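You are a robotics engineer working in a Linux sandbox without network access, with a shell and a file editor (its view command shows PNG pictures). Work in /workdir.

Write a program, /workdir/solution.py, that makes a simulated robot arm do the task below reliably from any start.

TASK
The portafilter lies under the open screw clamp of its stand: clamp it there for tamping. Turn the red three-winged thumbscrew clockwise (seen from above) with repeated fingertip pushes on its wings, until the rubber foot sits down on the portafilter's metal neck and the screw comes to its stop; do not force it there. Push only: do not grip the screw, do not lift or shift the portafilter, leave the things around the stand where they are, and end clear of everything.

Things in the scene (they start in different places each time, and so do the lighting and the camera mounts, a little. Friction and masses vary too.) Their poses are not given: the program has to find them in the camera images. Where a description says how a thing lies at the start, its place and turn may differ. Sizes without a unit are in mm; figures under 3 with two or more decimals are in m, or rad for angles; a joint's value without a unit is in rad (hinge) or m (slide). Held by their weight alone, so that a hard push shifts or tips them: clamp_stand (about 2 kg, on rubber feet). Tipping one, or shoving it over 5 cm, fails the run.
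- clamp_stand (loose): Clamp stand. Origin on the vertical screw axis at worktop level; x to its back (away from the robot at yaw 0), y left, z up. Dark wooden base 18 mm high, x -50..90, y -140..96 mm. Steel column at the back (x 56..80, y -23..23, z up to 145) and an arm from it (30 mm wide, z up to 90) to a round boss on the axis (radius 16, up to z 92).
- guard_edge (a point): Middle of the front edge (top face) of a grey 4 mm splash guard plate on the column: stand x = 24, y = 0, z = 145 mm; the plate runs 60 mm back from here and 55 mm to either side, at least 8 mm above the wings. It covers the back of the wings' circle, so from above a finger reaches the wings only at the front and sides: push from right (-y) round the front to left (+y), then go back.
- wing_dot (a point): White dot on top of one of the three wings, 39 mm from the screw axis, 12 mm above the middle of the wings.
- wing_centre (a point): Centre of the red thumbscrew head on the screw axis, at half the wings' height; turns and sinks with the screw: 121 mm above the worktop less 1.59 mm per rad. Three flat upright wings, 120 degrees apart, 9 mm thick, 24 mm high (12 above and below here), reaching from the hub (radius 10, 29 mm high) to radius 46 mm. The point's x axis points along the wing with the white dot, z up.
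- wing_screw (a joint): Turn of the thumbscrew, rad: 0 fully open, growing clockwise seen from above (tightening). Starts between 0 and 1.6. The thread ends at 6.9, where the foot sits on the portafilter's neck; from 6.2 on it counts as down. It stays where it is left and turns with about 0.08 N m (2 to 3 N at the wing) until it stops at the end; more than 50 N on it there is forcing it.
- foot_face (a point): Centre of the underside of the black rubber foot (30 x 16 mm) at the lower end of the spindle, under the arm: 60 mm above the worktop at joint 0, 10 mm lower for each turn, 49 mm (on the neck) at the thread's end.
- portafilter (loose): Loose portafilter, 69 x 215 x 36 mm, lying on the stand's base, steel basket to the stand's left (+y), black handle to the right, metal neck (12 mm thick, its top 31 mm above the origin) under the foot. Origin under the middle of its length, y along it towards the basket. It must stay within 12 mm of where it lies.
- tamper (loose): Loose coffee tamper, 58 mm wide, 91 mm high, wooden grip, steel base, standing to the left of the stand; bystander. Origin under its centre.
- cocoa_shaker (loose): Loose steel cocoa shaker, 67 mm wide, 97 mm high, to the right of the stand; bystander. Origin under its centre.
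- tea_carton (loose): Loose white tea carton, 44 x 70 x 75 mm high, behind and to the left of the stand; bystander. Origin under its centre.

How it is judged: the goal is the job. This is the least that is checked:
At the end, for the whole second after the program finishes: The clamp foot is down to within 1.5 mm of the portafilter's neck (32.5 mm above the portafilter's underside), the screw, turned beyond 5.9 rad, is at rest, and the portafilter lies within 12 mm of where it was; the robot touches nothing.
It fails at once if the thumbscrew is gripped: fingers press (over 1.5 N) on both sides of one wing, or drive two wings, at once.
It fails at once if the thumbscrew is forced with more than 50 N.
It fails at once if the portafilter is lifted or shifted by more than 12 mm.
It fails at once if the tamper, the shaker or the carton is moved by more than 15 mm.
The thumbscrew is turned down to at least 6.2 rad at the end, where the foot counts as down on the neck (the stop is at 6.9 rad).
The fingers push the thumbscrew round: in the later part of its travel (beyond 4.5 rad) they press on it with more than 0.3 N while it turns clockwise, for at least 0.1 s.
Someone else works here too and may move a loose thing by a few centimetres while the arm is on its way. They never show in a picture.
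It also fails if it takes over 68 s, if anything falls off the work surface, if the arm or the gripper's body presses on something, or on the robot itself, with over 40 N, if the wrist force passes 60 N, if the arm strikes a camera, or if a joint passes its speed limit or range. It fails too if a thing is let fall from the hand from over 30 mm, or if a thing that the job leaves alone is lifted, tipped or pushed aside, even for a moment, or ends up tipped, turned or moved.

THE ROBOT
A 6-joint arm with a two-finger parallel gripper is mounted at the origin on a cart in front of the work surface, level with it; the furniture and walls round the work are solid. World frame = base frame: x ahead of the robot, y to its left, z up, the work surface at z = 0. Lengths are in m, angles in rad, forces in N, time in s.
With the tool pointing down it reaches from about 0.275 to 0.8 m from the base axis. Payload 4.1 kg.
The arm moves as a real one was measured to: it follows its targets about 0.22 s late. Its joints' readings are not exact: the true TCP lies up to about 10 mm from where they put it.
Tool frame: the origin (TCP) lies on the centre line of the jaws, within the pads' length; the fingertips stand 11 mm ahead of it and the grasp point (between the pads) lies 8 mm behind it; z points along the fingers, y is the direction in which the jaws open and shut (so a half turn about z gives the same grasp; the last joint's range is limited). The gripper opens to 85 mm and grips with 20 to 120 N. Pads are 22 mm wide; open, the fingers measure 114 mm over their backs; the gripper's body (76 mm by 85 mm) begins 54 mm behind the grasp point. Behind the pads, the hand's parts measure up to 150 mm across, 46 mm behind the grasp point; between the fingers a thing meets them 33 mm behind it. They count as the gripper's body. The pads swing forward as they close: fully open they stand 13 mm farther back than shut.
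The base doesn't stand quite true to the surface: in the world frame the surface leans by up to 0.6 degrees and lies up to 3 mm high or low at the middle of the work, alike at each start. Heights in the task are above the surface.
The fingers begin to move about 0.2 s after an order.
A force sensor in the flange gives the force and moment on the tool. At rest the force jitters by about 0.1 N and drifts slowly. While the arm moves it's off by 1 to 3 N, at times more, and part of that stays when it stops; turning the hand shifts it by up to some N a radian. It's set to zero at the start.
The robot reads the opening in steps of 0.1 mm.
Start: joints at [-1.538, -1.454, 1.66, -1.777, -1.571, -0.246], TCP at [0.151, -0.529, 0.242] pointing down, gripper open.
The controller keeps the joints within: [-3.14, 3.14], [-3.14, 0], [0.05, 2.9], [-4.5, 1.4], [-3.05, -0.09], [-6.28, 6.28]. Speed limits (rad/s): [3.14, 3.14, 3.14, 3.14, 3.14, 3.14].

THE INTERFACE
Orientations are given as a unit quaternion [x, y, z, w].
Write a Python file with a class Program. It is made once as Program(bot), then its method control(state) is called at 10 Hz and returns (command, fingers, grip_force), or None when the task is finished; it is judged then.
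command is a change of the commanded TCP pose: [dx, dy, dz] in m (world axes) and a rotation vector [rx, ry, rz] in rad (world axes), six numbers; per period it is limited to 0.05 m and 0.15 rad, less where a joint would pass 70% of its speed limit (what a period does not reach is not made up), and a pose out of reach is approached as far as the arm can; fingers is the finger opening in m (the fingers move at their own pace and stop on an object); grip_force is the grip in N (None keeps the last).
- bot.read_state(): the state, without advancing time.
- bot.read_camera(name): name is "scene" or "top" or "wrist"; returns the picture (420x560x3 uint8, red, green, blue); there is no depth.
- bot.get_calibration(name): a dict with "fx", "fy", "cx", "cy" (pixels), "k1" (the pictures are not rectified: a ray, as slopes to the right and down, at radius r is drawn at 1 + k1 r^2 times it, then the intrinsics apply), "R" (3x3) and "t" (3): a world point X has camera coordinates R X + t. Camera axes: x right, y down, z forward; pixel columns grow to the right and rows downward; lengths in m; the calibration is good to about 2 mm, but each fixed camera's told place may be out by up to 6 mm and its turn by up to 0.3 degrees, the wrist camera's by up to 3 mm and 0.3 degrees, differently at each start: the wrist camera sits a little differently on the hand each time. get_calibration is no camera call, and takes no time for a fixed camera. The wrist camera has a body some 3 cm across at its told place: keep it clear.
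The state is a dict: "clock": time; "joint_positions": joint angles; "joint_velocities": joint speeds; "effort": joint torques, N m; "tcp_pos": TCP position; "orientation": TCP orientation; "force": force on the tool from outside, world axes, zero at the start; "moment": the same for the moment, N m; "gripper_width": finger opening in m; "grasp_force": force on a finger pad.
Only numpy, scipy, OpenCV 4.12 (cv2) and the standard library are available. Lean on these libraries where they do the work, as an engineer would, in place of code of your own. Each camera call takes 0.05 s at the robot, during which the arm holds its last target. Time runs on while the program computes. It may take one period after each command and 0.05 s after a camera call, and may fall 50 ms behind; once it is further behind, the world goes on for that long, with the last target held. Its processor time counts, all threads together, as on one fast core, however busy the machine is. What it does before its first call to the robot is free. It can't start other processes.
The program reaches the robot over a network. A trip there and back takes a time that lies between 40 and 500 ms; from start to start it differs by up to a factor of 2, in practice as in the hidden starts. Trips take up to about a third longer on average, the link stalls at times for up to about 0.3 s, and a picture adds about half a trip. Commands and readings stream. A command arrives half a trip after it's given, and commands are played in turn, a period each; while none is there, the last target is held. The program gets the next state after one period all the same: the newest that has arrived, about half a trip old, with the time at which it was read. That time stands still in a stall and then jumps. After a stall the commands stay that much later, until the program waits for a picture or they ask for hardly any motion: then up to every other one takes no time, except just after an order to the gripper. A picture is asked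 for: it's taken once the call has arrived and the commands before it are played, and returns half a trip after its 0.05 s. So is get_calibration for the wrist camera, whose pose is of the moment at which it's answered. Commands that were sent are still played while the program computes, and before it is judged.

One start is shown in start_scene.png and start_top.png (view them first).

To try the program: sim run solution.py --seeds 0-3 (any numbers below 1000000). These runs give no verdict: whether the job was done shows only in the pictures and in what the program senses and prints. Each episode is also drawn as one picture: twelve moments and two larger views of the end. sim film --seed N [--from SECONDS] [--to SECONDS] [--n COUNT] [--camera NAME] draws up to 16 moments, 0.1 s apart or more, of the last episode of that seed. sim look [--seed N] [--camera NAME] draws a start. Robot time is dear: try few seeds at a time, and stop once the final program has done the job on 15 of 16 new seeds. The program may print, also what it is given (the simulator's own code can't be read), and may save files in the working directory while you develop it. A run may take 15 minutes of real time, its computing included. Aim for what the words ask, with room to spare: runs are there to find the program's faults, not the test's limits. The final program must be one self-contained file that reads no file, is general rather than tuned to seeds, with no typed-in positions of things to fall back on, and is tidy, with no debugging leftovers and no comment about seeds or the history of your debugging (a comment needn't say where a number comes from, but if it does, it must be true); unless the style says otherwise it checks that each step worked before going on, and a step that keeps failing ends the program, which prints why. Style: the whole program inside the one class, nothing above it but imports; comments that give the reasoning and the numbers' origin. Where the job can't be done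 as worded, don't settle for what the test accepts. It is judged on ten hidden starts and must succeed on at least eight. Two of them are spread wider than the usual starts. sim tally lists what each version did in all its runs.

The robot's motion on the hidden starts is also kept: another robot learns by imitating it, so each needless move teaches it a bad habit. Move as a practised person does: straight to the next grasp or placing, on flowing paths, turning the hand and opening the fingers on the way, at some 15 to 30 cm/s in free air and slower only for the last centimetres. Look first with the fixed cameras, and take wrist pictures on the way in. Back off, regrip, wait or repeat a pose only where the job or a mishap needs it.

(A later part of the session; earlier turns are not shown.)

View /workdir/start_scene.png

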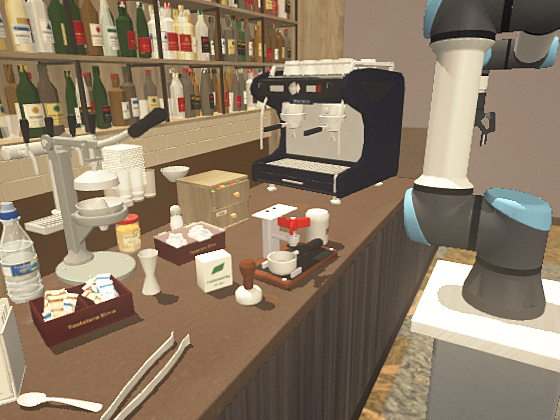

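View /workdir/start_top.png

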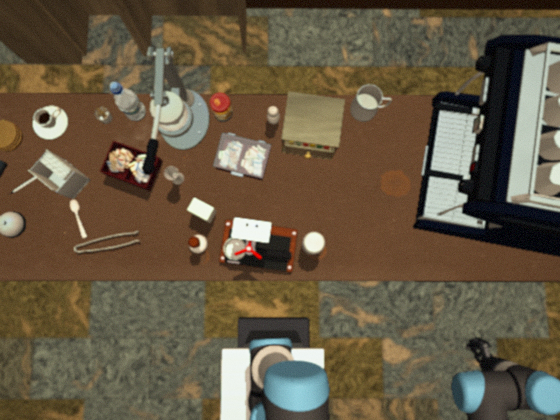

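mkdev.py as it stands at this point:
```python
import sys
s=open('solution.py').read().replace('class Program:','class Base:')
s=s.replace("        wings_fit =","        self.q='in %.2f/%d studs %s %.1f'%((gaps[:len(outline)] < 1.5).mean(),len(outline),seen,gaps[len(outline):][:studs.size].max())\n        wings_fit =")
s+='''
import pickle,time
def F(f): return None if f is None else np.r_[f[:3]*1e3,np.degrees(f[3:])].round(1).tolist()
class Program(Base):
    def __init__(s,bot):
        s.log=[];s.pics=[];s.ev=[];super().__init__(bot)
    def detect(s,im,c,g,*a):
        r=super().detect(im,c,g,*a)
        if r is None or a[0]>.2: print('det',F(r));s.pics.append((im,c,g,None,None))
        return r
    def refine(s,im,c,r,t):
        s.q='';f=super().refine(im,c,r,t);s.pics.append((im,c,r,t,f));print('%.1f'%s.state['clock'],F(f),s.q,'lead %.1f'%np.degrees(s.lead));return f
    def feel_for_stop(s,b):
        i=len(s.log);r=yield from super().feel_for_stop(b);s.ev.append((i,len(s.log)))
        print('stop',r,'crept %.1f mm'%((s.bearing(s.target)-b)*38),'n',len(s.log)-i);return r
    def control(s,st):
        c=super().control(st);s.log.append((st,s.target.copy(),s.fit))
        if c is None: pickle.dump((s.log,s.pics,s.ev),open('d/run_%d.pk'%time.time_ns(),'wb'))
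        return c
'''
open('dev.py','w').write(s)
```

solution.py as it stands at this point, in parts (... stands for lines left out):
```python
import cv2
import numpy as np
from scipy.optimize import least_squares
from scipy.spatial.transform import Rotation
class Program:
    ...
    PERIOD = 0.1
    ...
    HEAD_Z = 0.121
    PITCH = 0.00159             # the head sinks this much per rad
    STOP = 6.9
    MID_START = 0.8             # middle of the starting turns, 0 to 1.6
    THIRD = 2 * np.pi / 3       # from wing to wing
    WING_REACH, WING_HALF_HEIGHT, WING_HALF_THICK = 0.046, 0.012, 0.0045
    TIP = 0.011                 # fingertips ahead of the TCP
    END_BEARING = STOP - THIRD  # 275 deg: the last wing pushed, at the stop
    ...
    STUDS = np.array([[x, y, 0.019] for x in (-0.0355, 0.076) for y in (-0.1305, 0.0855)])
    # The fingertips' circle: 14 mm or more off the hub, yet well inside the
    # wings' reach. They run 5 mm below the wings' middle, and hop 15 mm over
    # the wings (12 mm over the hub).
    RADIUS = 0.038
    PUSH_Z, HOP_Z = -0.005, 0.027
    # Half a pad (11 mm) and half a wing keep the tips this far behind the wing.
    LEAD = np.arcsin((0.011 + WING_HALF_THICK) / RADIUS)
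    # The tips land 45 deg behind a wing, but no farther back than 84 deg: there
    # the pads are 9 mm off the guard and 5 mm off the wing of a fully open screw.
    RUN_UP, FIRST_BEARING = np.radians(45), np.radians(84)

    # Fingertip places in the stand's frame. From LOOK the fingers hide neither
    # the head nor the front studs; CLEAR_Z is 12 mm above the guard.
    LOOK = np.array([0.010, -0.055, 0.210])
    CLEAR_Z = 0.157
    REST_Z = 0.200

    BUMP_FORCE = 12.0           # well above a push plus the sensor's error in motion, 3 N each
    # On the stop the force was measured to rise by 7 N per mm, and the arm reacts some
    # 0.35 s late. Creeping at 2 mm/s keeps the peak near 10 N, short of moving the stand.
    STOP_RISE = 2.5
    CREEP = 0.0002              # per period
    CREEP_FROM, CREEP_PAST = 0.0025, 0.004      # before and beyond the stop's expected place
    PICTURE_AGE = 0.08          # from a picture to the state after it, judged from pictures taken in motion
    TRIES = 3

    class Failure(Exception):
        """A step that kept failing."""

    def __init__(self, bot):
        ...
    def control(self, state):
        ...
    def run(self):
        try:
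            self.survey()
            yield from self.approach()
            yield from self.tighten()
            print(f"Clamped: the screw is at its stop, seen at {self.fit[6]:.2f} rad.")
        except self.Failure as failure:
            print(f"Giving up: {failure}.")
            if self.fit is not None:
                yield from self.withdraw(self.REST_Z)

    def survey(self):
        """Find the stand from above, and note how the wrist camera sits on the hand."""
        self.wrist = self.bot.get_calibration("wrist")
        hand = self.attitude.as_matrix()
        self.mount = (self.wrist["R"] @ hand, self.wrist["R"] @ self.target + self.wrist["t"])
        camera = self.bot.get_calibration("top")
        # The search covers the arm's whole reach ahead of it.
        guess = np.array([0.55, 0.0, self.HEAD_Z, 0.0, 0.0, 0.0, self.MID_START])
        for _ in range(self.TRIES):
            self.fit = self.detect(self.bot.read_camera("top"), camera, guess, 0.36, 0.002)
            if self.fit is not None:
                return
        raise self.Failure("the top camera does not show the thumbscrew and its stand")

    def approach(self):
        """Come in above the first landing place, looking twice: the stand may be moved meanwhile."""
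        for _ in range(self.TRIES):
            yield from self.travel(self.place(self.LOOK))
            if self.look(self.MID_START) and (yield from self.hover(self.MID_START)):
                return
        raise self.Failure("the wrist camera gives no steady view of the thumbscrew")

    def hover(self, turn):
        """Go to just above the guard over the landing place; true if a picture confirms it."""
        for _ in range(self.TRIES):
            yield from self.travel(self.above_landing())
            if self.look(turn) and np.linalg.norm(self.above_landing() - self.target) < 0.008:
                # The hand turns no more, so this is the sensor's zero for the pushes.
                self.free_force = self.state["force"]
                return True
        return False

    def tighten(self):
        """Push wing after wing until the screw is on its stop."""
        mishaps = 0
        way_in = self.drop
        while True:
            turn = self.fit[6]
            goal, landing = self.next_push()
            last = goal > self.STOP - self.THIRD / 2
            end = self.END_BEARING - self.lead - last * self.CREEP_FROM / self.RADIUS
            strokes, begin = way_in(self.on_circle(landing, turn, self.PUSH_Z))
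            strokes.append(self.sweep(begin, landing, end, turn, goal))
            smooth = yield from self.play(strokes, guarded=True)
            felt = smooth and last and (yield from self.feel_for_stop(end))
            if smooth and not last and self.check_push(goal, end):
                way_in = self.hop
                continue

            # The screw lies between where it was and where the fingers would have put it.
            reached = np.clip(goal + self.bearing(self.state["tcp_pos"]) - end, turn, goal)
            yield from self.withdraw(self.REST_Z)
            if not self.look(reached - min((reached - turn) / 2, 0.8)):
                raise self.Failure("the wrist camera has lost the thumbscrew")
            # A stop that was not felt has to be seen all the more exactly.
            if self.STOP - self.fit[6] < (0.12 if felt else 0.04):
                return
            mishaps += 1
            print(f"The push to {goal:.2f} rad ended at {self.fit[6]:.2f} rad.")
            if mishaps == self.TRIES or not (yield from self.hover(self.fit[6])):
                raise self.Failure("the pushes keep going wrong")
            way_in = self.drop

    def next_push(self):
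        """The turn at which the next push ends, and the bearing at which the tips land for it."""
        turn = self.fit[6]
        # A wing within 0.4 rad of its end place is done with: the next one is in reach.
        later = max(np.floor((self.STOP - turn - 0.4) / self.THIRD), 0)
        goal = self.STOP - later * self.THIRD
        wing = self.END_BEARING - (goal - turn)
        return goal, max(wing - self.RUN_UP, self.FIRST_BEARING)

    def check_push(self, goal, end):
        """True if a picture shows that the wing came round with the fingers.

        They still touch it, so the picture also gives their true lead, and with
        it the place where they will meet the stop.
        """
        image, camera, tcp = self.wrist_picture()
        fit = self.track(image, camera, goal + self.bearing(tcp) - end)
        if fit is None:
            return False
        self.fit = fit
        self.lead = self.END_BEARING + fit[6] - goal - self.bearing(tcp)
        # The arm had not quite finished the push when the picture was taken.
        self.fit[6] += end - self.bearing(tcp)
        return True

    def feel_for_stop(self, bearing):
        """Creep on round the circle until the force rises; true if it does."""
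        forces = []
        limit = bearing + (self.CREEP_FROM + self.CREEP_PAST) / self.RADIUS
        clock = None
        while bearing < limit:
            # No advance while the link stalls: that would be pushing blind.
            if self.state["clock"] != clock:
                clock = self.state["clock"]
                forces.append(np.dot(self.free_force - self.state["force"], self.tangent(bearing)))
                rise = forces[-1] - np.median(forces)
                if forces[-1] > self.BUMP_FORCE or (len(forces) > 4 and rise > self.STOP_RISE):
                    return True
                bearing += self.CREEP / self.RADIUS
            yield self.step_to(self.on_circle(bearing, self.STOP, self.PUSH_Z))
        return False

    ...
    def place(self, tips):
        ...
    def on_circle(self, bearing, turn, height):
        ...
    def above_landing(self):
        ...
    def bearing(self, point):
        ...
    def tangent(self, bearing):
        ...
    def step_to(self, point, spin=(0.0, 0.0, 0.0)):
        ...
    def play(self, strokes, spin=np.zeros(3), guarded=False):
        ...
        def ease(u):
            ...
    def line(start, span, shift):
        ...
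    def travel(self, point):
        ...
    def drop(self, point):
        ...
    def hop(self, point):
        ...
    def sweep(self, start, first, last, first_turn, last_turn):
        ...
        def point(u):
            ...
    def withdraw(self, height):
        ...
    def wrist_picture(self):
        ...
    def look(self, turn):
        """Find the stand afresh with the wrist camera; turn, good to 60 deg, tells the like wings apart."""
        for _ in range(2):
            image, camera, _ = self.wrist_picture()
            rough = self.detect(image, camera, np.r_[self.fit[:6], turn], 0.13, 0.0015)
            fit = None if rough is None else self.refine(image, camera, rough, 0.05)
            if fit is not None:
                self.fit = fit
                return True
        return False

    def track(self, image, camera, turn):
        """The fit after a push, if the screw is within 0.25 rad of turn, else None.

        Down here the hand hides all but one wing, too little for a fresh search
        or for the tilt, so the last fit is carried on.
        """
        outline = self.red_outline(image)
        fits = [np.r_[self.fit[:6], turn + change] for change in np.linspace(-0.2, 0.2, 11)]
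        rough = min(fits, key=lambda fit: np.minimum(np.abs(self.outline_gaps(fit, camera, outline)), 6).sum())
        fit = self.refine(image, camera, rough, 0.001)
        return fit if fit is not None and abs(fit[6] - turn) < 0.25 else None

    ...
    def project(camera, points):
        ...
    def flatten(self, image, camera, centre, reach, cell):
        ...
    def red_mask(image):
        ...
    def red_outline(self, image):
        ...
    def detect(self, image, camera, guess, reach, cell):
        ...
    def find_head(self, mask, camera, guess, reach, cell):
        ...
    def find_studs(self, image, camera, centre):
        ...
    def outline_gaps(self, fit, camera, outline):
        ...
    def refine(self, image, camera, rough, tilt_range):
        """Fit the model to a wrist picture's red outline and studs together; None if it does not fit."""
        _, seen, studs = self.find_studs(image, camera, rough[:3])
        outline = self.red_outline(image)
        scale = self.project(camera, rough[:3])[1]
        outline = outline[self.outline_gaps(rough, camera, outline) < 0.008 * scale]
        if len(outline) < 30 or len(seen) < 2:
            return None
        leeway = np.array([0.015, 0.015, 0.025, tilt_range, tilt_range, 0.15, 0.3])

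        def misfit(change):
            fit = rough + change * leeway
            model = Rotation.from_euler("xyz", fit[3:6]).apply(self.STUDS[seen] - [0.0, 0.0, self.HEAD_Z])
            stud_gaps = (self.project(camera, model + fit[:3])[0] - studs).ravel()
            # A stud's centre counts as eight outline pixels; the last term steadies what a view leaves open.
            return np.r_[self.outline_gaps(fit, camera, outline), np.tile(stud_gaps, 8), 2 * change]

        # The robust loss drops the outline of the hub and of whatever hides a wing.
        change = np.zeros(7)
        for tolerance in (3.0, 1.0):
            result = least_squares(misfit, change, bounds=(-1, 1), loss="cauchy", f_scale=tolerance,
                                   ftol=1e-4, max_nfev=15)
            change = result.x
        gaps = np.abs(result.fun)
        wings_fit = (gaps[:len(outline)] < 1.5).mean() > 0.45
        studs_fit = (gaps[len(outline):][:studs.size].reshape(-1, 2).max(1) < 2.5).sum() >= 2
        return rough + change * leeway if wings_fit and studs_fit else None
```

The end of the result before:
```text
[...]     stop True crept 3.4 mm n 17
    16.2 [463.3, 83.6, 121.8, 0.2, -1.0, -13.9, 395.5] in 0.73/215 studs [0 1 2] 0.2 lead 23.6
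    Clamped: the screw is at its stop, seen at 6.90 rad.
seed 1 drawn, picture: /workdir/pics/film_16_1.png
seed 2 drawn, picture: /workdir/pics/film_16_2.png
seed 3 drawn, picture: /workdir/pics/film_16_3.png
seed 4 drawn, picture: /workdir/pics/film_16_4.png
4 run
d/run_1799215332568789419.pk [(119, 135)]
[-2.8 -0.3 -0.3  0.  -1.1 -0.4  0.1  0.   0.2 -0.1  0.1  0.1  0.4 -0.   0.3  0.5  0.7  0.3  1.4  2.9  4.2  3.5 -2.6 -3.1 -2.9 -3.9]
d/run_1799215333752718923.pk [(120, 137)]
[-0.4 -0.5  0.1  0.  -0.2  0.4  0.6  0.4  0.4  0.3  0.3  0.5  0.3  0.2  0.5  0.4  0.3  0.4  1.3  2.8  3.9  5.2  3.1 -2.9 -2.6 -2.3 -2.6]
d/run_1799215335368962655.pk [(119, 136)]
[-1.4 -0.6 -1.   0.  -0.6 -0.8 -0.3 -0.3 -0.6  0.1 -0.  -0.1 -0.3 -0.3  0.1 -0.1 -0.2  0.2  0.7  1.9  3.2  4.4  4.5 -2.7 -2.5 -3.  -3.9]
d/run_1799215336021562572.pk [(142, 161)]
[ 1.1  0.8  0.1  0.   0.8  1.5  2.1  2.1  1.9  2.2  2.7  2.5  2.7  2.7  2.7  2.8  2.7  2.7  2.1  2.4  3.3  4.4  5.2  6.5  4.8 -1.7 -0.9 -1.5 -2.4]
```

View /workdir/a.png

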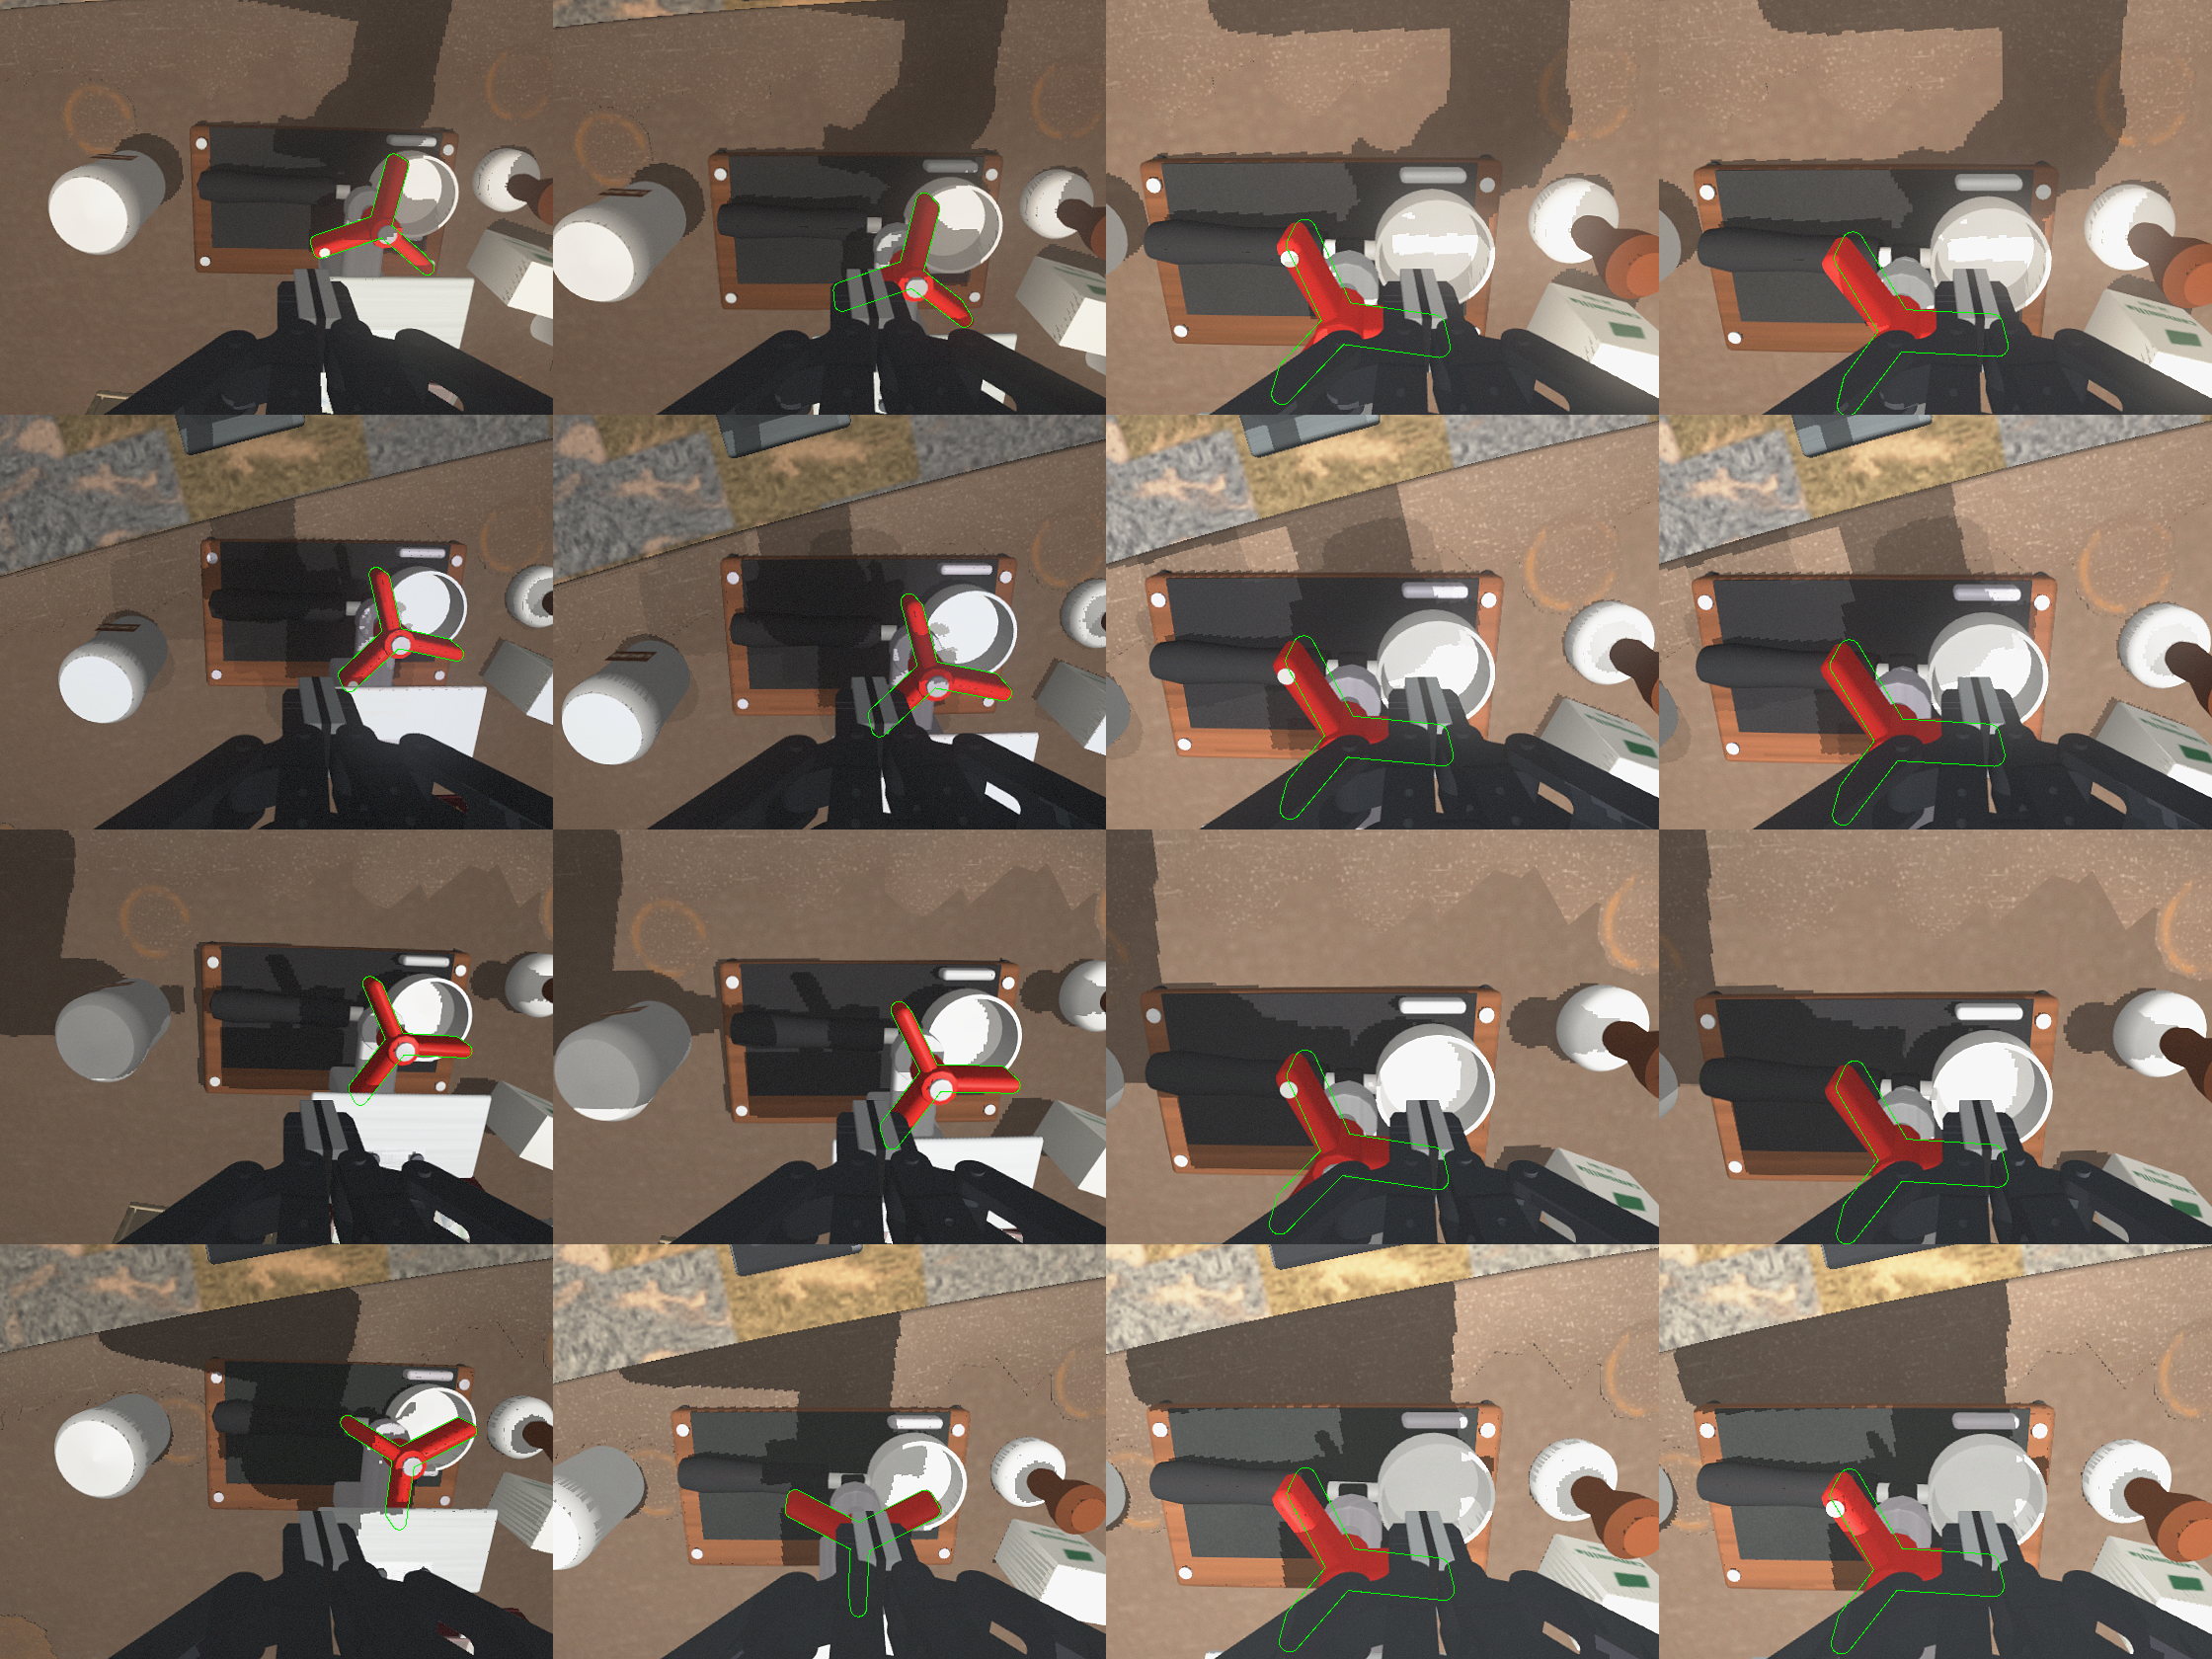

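```bash
cd /workdir; python3 - <<'E'
s=open('solution.py').read()
def rep(a,b):
    global s
    assert s.count(a)==1,a
    s=s.replace(a,b)
def between(a,b,new):
    global s
    i=s.index(a);j=s.index(b,i) if b else len(s);s=s[:i]+new+s[j:]
between("    # The tips land 45","    # Fingertip places",'''    # The tips land 45 deg behind a wing, some 13 mm off it. A wing is only taken
    # from a bearing of 132 deg on, so that the pads come down 11 mm off the guard.
    RUN_UP, FIRST_BEARING = np.radians(45), np.radians(132)

''')
between("    def next_push","    def check_push",'''    def next_push(self):
        """The turn at which the next push ends, and the bearing at which the tips land for it."""
        # Of the wings in reach take the one farthest back: it gives the longest push.
        wing = self.FIRST_BEARING + (self.fit[6] - self.FIRST_BEARING) % self.THIRD
        goal = min(self.fit[6] + self.END_BEARING - wing, self.STOP)
        return goal, self.END_BEARING - (goal - self.fit[6]) - self.RUN_UP

''')
between("    def approach","    def tighten",'''    def approach(self):
        """Come in above the first landing place, looking twice: the stand may be moved meanwhile."""
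        for attempt in range(self.TRIES):
            # A view that failed is tried again from higher up, with the fingers further out of it.
            yield from self.travel(self.place(self.LOOK + attempt * np.array([0.02, -0.01, 0.03])))
            if self.look(self.MID_START) and (yield from self.hover()):
                if self.state["gripper_width"] > 0.003:
                    raise self.Failure("the fingers did not shut")
                return
        raise self.Failure("the wrist camera gives no steady view of the thumbscrew")

    def hover(self):
        """Go over the landing place, just higher than the guard; true if a picture confirms the place."""
        for _ in range(self.TRIES):
            yield from self.travel(self.above_landing())
            if self.look(self.fit[6]) and np.linalg.norm(self.above_landing() - self.target) < 0.008:
                # The hand turns no more, so this is the sensor's zero for the pushes.
                self.free_force = self.state["force"]
                return True
        return False

''')
rep("self.hover(self.fit[6])","self.hover()")
rep("""            fit = None if rough is None else self.refine(image, camera, rough, 0.05)
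""","""            fit = None if rough is None else self.refine(image, camera, rough, 0.05)
            # With much of the head hidden the search may miss a stand that has stayed in place.
            if fit is None:
                fit = self.track(image, camera, turn)
""")
between('''        """The fit after a push''','''        outline = self.red_outline(image)
        fits''','''        """Carry the last fit on to a new picture; None unless the screw is within 0.25 rad of turn.

        This works from a single wing, which is all the hand leaves in view after
        a push. One wing says little about the tilt, so that is kept.
        """
''')
rep("0.0025, 0.004      #","0.002, 0.004       #")
rep("""        # The search covers the arm's whole reach ahead of it.
""","""        # The search covers a square of 0.8 m round the middle of the arm's reach.
""")
rep("guess, 0.36, 0.002","guess, 0.4, 0.002")
rep("""            if self.fit is not None:
                yield from self.withdraw""","""            if self.fit is not None:
                yield from self.withdraw""")
open('solution.py','w').write(s)
E
python3 mkdev.py
cat dev.py > fault.py; cat >> fault.py <<'E'
Dev=Program
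class Program(Dev):
    n=0;k=0;l=0
    def survey(s):
        super().survey();r=np.random.default_rng();a=r.uniform(0,6.28);d=np.array([.045*np.cos(a),.045*np.sin(a),0,0,0,r.choice([-.15,.15]),0]);print('shift',d.round(3));s.fit=s.fit+d
    def look(s,t):
        r=super().look(t);s.l+=1
        if s.l==1: s.fit=s.fit+np.r_[np.random.default_rng().uniform(-.03,.03,2),0,0,0,0,0];print('late shift',F(s.fit))
        return r
    def check_push(s,g,e):
        s.n+=1
        return False if s.n==1 else super().check_push(g,e)
    def feel_for_stop(s,b):
        s.k+=1
        if s.k==1: return False
        return (yield from super().feel_for_stop(b))
E
sim run fault.py --seeds 5-7
```

```text
seed 5: ran (22.6 s, 0.92 s of it while the program computed)
  peaks (forces smoothed over 0.04 s; joint_speed as a share of its limit): {'wrist_N': 7.68, 'joint_speed': 0.52}
  printed:
    det [492.0, 166.0, 121.0, 0.0, 0.0, -9.0, 51.0]
    shift [ 0.029  0.034  0.     0.     0.    -0.15   0.   ]
    4.5 [496.0, 169.3, 122.8, 0.0, -1.1, -8.7, 51.2] in 0.75/241 studs [0 1 2] 0.2 lead 24.1
    late shift [497.4, 146.3, 122.8, 0.0, -1.1, -8.7, 51.2]
    5.5 [497.5, 170.1, 124.8, 0.0, -1.1, -9.0, 50.9] in 0.72/211 studs [0 1 2] 0.3 lead 24.1
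    6.2 [496.3, 168.9, 123.7, 0.1, -1.2, -8.8, 51.1] in 0.80/181 studs [0 1 2] 0.4 lead 24.1
    9.5 [496.5, 169.5, 121.9, 0.3, -0.9, -8.8, 152.2] in 0.67/219 studs [0 1 2] 0.3 lead 24.1
    The push to 2.71 rad ended at 2.66 rad.
    10.4 [496.6, 170.9, 124.4, 0.1, -1.0, -8.8, 152.3] in 0.83/166 studs [0 1 2 3] 0.4 lead 24.1
    12.9 [495.5, 169.3, 124.1, 0.2, -1.0, -8.7, 267.6] in 0.75/118 studs [0 1 2] 1.0 lead 24.1
    16.9 [496.6, 169.5, 122.4, 0.3, -0.8, -8.8, 389.6] in 0.71/216 studs [0 1 2] 0.3 lead 21.2
    The push to 6.90 rad ended at 6.80 rad.
    17.7 [496.2, 169.7, 124.6, 0.3, -1.3, -8.8, 388.7] in 0.66/148 studs [0 1 2] 0.3 lead 21.2
    stop True crept 2.2 mm n 11
    21.2 [496.5, 169.5, 121.9, 0.3, -0.9, -8.8, 395.4] in 0.73/218 studs [0 1 2] 0.2 lead 21.2
    Clamped: the screw is at its stop, seen at 6.90 rad.
seed 6: ran (21.54 s, 0.82 s of it while the program computed)
  peaks (forces smoothed over 0.04 s; joint_speed as a share of its limit): {'wrist_N': 4.39, 'joint_speed': 0.5}
  printed:
    det [510.0, 40.0, 121.0, 0.0, 0.0, 4.0, 64.0]
    shift [ 0.006 -0.045  0.     0.     0.    -0.15   0.   ]
    3.8 [513.1, 40.7, 126.5, -0.8, -1.0, 4.3, 57.7] in 0.76/238 studs [0 1 2 3] 0.7 lead 24.1
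    late shift [511.5, 30.5, 126.5, -0.8, -1.0, 4.3, 57.7]
    4.9 [516.2, 41.9, 128.0, -0.6, -1.1, 3.6, 57.7] in 0.73/175 studs [0 1 2] 0.3 lead 24.1
    5.5 [515.3, 42.5, 127.6, -0.4, -1.2, 3.9, 58.4] in 0.86/118 studs [0 1 2 3] 2.3 lead 24.1
    8.8 [516.3, 42.7, 127.2, -0.3, -1.0, 3.8, 153.9] in 0.67/218 studs [0 1 2] 0.2 lead 24.1
    The push to 2.71 rad ended at 2.69 rad.
    9.7 [515.7, 42.2, 127.0, -0.5, -1.0, 3.8, 154.0] in 0.80/165 studs [0 1 2 3] 0.4 lead 24.1
    12.4 [517.0, 43.7, 128.0, -0.4, -1.1, 3.8, 270.5] in 0.84/104 studs [0 1 2] 0.9 lead 24.1
    16.4 [516.2, 42.7, 126.5, -0.3, -1.0, 3.8, 391.3] in 0.73/215 studs [0 1 2] 0.3 lead 25.5
    The push to 6.90 rad ended at 6.83 rad.
    17.3 [515.9, 43.0, 129.8, -0.4, -1.4, 3.8, 390.4] in 0.64/143 studs [0 1 2] 0.4 lead 25.5
    stop True crept 0.8 mm n 4
    20.1 [516.2, 42.6, 127.2, -0.3, -1.0, 3.8, 393.1] in 0.74/214 studs [0 1 2] 0.2 lead 25.5
    Clamped: the screw is at its stop, seen at 6.86 rad.
seed 7: ran (22.2 s, 1.06 s of it while the program computed)
  peaks (forces smoothed over 0.04 s; joint_speed as a share of its limit): {'wrist_N': 7.91, 'joint_speed': 0.5}
  printed:
    det [562.0, -126.0, 121.0, 0.0, 0.0, 2.0, 72.0]
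    shift [ 0.045  0.006  0.     0.     0.    -0.15   0.   ]
    3.7 [565.1, -128.8, 126.0, -0.7, -1.2, 2.6, 77.6] in 0.72/254 studs [0 1 2] 0.4 lead 24.1
    late shift [586.9, -99.3, 126.0, -0.7, -1.2, 2.6, 77.6]
    4.8 [567.2, -129.1, 127.7, -0.7, -1.2, 2.4, 77.5] in 0.78/184 studs [0 1 2 3] 0.4 lead 24.1
    5.5 [567.2, -127.4, 127.2, -0.7, -1.1, 2.5, 77.7] in 0.90/100 studs [0 1 2 3] 0.3 lead 24.1
    8.6 [567.1, -128.6, 126.2, -0.3, -1.0, 2.5, 155.2] in 0.67/223 studs [0 1 2 3] 2.7 lead 24.1
    The push to 2.71 rad ended at 2.71 rad.
    9.5 [566.5, -127.8, 127.5, -0.6, -1.1, 2.5, 155.2] in 0.81/165 studs [0 1 2 3] 0.5 lead 24.1
    12.2 [565.6, -129.3, 128.0, -0.5, -1.1, 2.5, 271.0] in 0.86/106 studs [0 1 2] 0.8 lead 24.1
    16.3 [567.2, -128.6, 125.7, -0.4, -1.1, 2.4, 389.5] in 0.72/210 studs [0 1 2] 0.3 lead 24.5
    The push to 6.90 rad ended at 6.80 rad.
    17.1 [566.8, -128.4, 128.9, -0.5, -1.1, 2.7, 388.9] in 0.67/145 studs [0 1 2 3] 1.8 lead 24.5
    stop True crept 2.4 mm n 12
    20.8 [567.0, -128.7, 127.1, -0.3, -1.0, 2.6, 395.5] in 0.74/215 studs [0 1 2 3] 2.7 lead 24.5
    Clamped: the screw is at its stop, seen at 6.90 rad.
seed 5 drawn, picture: /workdir/pics/film_19_5.png
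seed 6 drawn, picture: /workdir/pics/film_19_6.png
seed 7 drawn, picture: /workdir/pics/film_19_7.png
3 run
```

```bash
cd /workdir; python3 - <<'E'
s=open('solution.py').read()
def rep(a,b):
    global s
    assert s.count(a)==1,a
    s=s.replace(a,b)
rep("""                rise = forces[-1] - np.median(forces)
                if forces[-1] > self.BUMP_FORCE or (len(forces) > 4 and rise > self.STOP_RISE):
""","""                # For the first half second the arm still slows down and the force is unsteady.
                rise = forces[-1] - np.median(forces[5:]) if len(forces) > 5 else 0.0
                if rise > self.STOP_RISE or forces[-1] > self.STOP_FORCE:
""")
rep("    STOP_RISE = 2.5\n","    STOP_RISE, STOP_FORCE = 2.5, 9.0            # over the steady push, or in all\n")
rep("(0.12 if felt else 0.04)","(0.04 if felt else 0.02)")
rep("""print(f"The push to {goal:.2f} rad ended at {self.fit[6]:.2f} rad.")""","""print(f"The push to {goal:.2f} rad was not confirmed; the screw is at {self.fit[6]:.2f} rad.")""")
open('solution.py','w').write(s)
E
cat solution.py | sed -n 1,290p; sim run solution.py --seeds 100-107
```

```text
import cv2
import numpy as np
from scipy.optimize import least_squares
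from scipy.spatial.transform import Rotation


class Program:
    """Tightens the clamp's thumbscrew by pushing its wings with the shut fingers.

    The top camera finds the stand, and wrist pictures on the way in fix it
    relative to the hand, which cancels the error of the joint readings. Each
    push carries one wing round the front to the place where a wing stands at
    the thread's end; the fingers then hop back over the hub to the next wing.
    A picture checks every push, and the last one feels its way onto the stop.

    A "bearing" is an angle about the screw axis, clockwise from the stand's
    back: 90 deg is the right, 180 the front, 270 the left. The dotted wing's
    bearing equals the screw's turn. A "fit" is the vector
    [x, y, z of the head's centre when fully open, tilt x, tilt y, yaw, turn].
    """

    PERIOD = 0.1

    # From the task description.
    HEAD_Z = 0.121
    PITCH = 0.00159             # the head sinks this much per rad
    STOP = 6.9
    MID_START = 0.8             # middle of the starting turns, 0 to 1.6
    THIRD = 2 * np.pi / 3       # from wing to wing
    WING_REACH, WING_HALF_HEIGHT, WING_HALF_THICK = 0.046, 0.012, 0.0045
    TIP = 0.011                 # fingertips ahead of the TCP
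    END_BEARING = STOP - THIRD  # 275 deg: the last wing pushed, at the stop

    # The white studs in the base's corners, in the stand's frame, measured in
    # wrist pictures. Lying far apart, they give the stand's yaw and distance.
    STUDS = np.array([[x, y, 0.019] for x in (-0.0355, 0.076) for y in (-0.1305, 0.0855)])

    # The fingertips' circle: 14 mm or more off the hub, yet well inside the
    # wings' reach. They run 5 mm below the wings' middle, and hop 15 mm over
    # the wings (12 mm over the hub).
    RADIUS = 0.038
    PUSH_Z, HOP_Z = -0.005, 0.027
    # Half a pad (11 mm) and half a wing keep the tips this far behind the wing.
    LEAD = np.arcsin((0.011 + WING_HALF_THICK) / RADIUS)
    # The tips land 45 deg behind a wing, some 13 mm off it. A wing is only taken
    # from a bearing of 132 deg on, so that the pads come down 11 mm off the guard.
    RUN_UP, FIRST_BEARING = np.radians(45), np.radians(132)

    # Fingertip places in the stand's frame. From LOOK the fingers hide neither
    # the head nor the front studs; CLEAR_Z is 12 mm above the guard.
    LOOK = np.array([0.010, -0.055, 0.210])
    CLEAR_Z = 0.157
    REST_Z = 0.200

    BUMP_FORCE = 12.0           # well above a push plus the sensor's error in motion, 3 N each
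    # On the stop the force was measured to rise by 7 N per mm, and the arm reacts some
    # 0.35 s late. Creeping at 2 mm/s keeps the peak near 10 N, short of moving the stand.
    STOP_RISE, STOP_FORCE = 2.5, 9.0            # over the steady push, or in all
    CREEP = 0.0002              # per period
    CREEP_FROM, CREEP_PAST = 0.002, 0.004       # before and beyond the stop's expected place
    PICTURE_AGE = 0.08          # from a picture to the state after it, judged from pictures taken in motion
    TRIES = 3

    class Failure(Exception):
        """A step that kept failing."""

    def __init__(self, bot):
        self.bot = bot
        self.state = bot.read_state()
        self.target = np.array(self.state["tcp_pos"], float)
        self.attitude = Rotation.from_quat(self.state["orientation"])
        self.fit = None
        self.free_force = None
        self.lead = self.LEAD
        self.steps = self.run()

    def control(self, state):
        self.state = state
        command = next(self.steps, None)
        # The fingers shut on the way in and stay shut, as one blunt pusher.
        return None if command is None else (command, 0.0, 40.0)

    # ------------------------------------------------------------------ the job

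    def run(self):
        try:
            self.survey()
            yield from self.approach()
            yield from self.tighten()
            print(f"Clamped: the screw is at its stop, seen at {self.fit[6]:.2f} rad.")
        except self.Failure as failure:
            print(f"Giving up: {failure}.")
            if self.fit is not None:
                yield from self.withdraw(self.REST_Z)

    def survey(self):
        """Find the stand from above, and note how the wrist camera sits on the hand."""
        self.wrist = self.bot.get_calibration("wrist")
        hand = self.attitude.as_matrix()
        self.mount = (self.wrist["R"] @ hand, self.wrist["R"] @ self.target + self.wrist["t"])
        camera = self.bot.get_calibration("top")
        # The search covers a square of 0.8 m round the middle of the arm's reach.
        guess = np.array([0.55, 0.0, self.HEAD_Z, 0.0, 0.0, 0.0, self.MID_START])
        for _ in range(self.TRIES):
            self.fit = self.detect(self.bot.read_camera("top"), camera, guess, 0.4, 0.002)
            if self.fit is not None:
                return
        raise self.Failure("the top camera does not show the thumbscrew and its stand")

    def approach(self):
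        """Come in above the first landing place, looking twice: the stand may be moved meanwhile."""
        for attempt in range(self.TRIES):
            # A view that failed is tried again from higher up, with the fingers further out of it.
            yield from self.travel(self.place(self.LOOK + attempt * np.array([0.02, -0.01, 0.03])))
            if self.look(self.MID_START) and (yield from self.hover()):
                if self.state["gripper_width"] > 0.003:
                    raise self.Failure("the fingers did not shut")
                return
        raise self.Failure("the wrist camera gives no steady view of the thumbscrew")

    def hover(self):
        """Go over the landing place, just higher than the guard; true if a picture confirms the place."""
        for _ in range(self.TRIES):
            yield from self.travel(self.above_landing())
            if self.look(self.fit[6]) and np.linalg.norm(self.above_landing() - self.target) < 0.008:
                # The hand turns no more, so this is the sensor's zero for the pushes.
                self.free_force = self.state["force"]
                return True
        return False

    def tighten(self):
        """Push wing after wing until the screw is on its stop."""
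        mishaps = 0
        way_in = self.drop
        while True:
            turn = self.fit[6]
            goal, landing = self.next_push()
            last = goal > self.STOP - self.THIRD / 2
            end = self.END_BEARING - self.lead - last * self.CREEP_FROM / self.RADIUS
            strokes, begin = way_in(self.on_circle(landing, turn, self.PUSH_Z))
            strokes.append(self.sweep(begin, landing, end, turn, goal))
            smooth = yield from self.play(strokes, guarded=True)
            felt = smooth and last and (yield from self.feel_for_stop(end))
            if smooth and not last and self.check_push(goal, end):
                way_in = self.hop
                continue

            # The screw lies between where it was and where the fingers would have put it.
            reached = np.clip(goal + self.bearing(self.state["tcp_pos"]) - end, turn, goal)
            yield from self.withdraw(self.REST_Z)
            if not self.look(reached - min((reached - turn) / 2, 0.8)):
                raise self.Failure("the wrist camera has lost the thumbscrew")
            # A stop that was not felt has to be seen all the more exactly.
            if self.STOP - self.fit[6] < (0.04 if felt else 0.02):
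                return
            mishaps += 1
            print(f"The push to {goal:.2f} rad was not confirmed; the screw is at {self.fit[6]:.2f} rad.")
            if mishaps == self.TRIES or not (yield from self.hover()):
                raise self.Failure("the pushes keep going wrong")
            way_in = self.drop

    def next_push(self):
        """The turn at which the next push ends, and the bearing at which the tips land for it."""
        # Of the wings in reach take the one farthest back: it gives the longest push.
        wing = self.FIRST_BEARING + (self.fit[6] - self.FIRST_BEARING) % self.THIRD
        goal = min(self.fit[6] + self.END_BEARING - wing, self.STOP)
        return goal, self.END_BEARING - (goal - self.fit[6]) - self.RUN_UP

    def check_push(self, goal, end):
        """True if a picture shows that the wing came round with the fingers.

        They still touch it, so the picture also gives their true lead, and with
        it the place where they will meet the stop.
        """
        image, camera, tcp = self.wrist_picture()
        fit = self.track(image, camera, goal + self.bearing(tcp) - end)
        if fit is None:
            return False
        self.fit = fit
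        self.lead = self.END_BEARING + fit[6] - goal - self.bearing(tcp)
        # The arm had not quite finished the push when the picture was taken.
        self.fit[6] += end - self.bearing(tcp)
        return True

    def feel_for_stop(self, bearing):
        """Creep on round the circle until the force rises; true if it does."""
        forces = []
        limit = bearing + (self.CREEP_FROM + self.CREEP_PAST) / self.RADIUS
        clock = None
        while bearing < limit:
            # No advance while the link stalls: that would be pushing blind.
            if self.state["clock"] != clock:
                clock = self.state["clock"]
                forces.append(np.dot(self.free_force - self.state["force"], self.tangent(bearing)))
                # For the first half second the arm still slows down and the force is unsteady.
                rise = forces[-1] - np.median(forces[5:]) if len(forces) > 5 else 0.0
                if rise > self.STOP_RISE or forces[-1] > self.STOP_FORCE:
                    return True
                bearing += self.CREEP / self.RADIUS
            yield self.step_to(self.on_circle(bearing, self.STOP, self.PUSH_Z))
        return False

    # ----------------------------------------------------------------- geometry

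    def place(self, tips):
        """The TCP that puts the fingertips at a point of the stand's frame."""
        offset = np.asarray(tips) + [0.0, 0.0, self.TIP - self.HEAD_Z]
        return self.fit[:3] + Rotation.from_euler("z", self.fit[5]).apply(offset)

    def on_circle(self, bearing, turn, height):
        """The TCP for the fingertips on their circle, at a height above the wings' middle."""
        return self.place([self.RADIUS * np.cos(bearing), -self.RADIUS * np.sin(bearing),
                           self.HEAD_Z - self.PITCH * turn + height])

    def above_landing(self):
        return self.on_circle(self.next_push()[1], 0.0, self.CLEAR_Z - self.HEAD_Z)

    def bearing(self, point):
        x, y = point[:2] - self.fit[:2]
        return (self.fit[5] - np.arctan2(y, x)) % (2 * np.pi)

    def tangent(self, bearing):
        """The clockwise direction at a bearing."""
        angle = self.fit[5] - bearing
        return np.array([np.sin(angle), -np.cos(angle), 0.0])

    # ------------------------------------------------------------------- motion
    # A stroke is (start time, duration, shift), where shift(u) is the displacement
    # at progress u from 0 to 1. Overlapping strokes add up to a rounded path.

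    def step_to(self, point, spin=(0.0, 0.0, 0.0)):
        command = np.r_[point - self.target, spin]
        self.target = point
        self.attitude = Rotation.from_rotvec(spin) * self.attitude
        return command

    def play(self, strokes, spin=np.zeros(3), guarded=False):
        """Play strokes, turning the hand by spin meanwhile; false if cut short by a bump."""
        def ease(u):
            return (1 - np.cos(np.pi * np.clip(u, 0, 1))) / 2

        origin = self.target
        count = int(np.ceil(max(start + span for start, span, _ in strokes) / self.PERIOD - 1e-6))
        for i in range(1, count + 1):
            if guarded and np.linalg.norm(self.state["force"] - self.free_force) > self.BUMP_FORCE:
                return False
            point = origin + sum(shift(ease((i * self.PERIOD - start) / span))
                                 for start, span, shift in strokes)
            yield self.step_to(point, spin * (ease(i / count) - ease((i - 1) / count)))
        return True

    @staticmethod
    def line(start, span, shift):
        return start, span, lambda u: u * np.asarray(shift)

    def travel(self, point):
        """Go straight to point at about 0.2 m/s, squaring the hand to the stand.

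        The jaws lie along the guard's edge, so that the hand's narrow side faces
        it, and the camera is at the front, where the guard hides nothing.
        """
        square = Rotation.from_euler("yz", [np.pi, self.fit[5]])
        spin = (square * self.attitude.inv()).as_rotvec()
        shift = point - self.target
        span = max(0.3 + np.linalg.norm(shift) / 0.21, np.linalg.norm(spin) / 0.7)
        yield from self.play([self.line(0.0, span, shift)], spin=spin)

    def drop(self, point):
        """Strokes from the hover down between the wings, and the time when the push may begin."""
        shift = point - self.target
        return [self.line(0.0, 0.3, shift * [1, 1, 0]), self.line(0.0, 0.7, shift * [0, 0, 1])], 0.6

    def hop(self, point):
        """Strokes off the wing, over the hub and down at point, and the time when the push may begin."""
        away = -0.004 * self.tangent(self.bearing(self.target))
        up = np.array([0.0, 0.0, self.HOP_Z - self.PUSH_Z])
        return [self.line(0.0, 0.2, away), self.line(0.0, 0.5, up),
                self.line(0.3, 0.7, point - self.target - away), self.line(0.8, 0.5, -up)], 1.2

    def sweep(self, start, first, last, first_turn, last_turn):
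        """The stroke round the circle between two bearings, sinking with the screw."""
        def point(u):
            return self.on_circle(first + u * (last - first), first_turn + u * (last_turn - first_turn), 0.0)

        span = 0.4 + self.RADIUS * abs(last - first) / 0.075
        return start, span, lambda u: point(u) - point(0.0)

    def withdraw(self, height):
        """Ease off the wing at once, then rise until the fingertips are at height."""
        rise = self.place([0.0, 0.0, height])[2] - self.target[2]
seed 100: ran (17.16 s, 0.42 s of it while the program computed)
  peaks (forces smoothed over 0.04 s; joint_speed as a share of its limit): {'wrist_N': 8.56, 'joint_speed': 0.49}
  printed:
    Clamped: the screw is at its stop, seen at 6.91 rad.
seed 101: ran (17.17 s, 0.65 s of it while the program computed)
  peaks (forces smoothed over 0.04 s; joint_speed as a share of its limit): {'wrist_N': 7.25, 'joint_speed': 0.42}
  printed:
    Clamped: the screw is at its stop, seen at 6.90 rad.
seed 102: ran (17.4 s, 0.69 s of it while the program computed)
  peaks (forces smoothed over 0.04 s; joint_speed as a share of its limit): {'wrist_N': 8.84, 'joint_speed': 0.45}
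  printed:
    Clamped: the screw is at its stop, seen at 6.90 rad.
seed 103: ran (16.92 s, 0.53 s of it while the program computed)
  peaks (forces smoothed over 0.04 s; joint_speed as a share of its limit): {'wrist_N': 7.71, 'joint_speed': 0.52}
  printed:
    Clamped: the screw is at its stop, seen at 6.90 rad.
seed 104: ran (17.27 s, 0.41 s of it while the program computed)
  peaks (forces smoothed over 0.04 s; joint_speed as a share of its limit): {'wrist_N': 8.13, 'joint_speed': 0.51}
  printed:
    Clamped: the screw is at its stop, seen at 6.90 rad.
seed 105: ran (17.61 s, 0.47 s of it while the program computed)
  peaks (forces smoothed over 0.04 s; joint_speed as a share of its limit): {'wrist_N': 7.97, 'joint_speed': 0.45}
  printed:
    Clamped: the screw is at its stop, seen at 6.90 rad.
seed 106: ran (18.52 s, 2.11 s of it while the program computed)
  peaks (forces smoothed over 0.04 s; joint_speed as a share of its limit): {'wrist_N': 0.84, 'joint_speed': 0.43}
  printed:
    Giving up: the wrist camera gives no steady view of the thumbscrew.
seed 107: ran (16.82 s, 0.37 s of it while the program computed)
  peaks (forces smoothed over 0.04 s; joint_speed as a share of its limit): {'wrist_N': 7.3, 'joint_speed': 0.51}
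  printed:
    Clamped: the screw is at its stop, seen at 6.90 rad.
seed 100 drawn, picture: /workdir/pics/film_27_100.png
seed 101 drawn, picture: /workdir/pics/film_27_101.png
seed 102 drawn, picture: /workdir/pics/film_27_102.png
seed 103 drawn, picture: /workdir/pics/film_27_103.png
seed 104 drawn, picture: /workdir/pics/film_27_104.png
seed 105 drawn, picture: /workdir/pics/film_27_105.png
seed 106 drawn, picture: /workdir/pics/film_27_106.png
seed 107 drawn, picture: /workdir/pics/film_27_107.png
8 run
```

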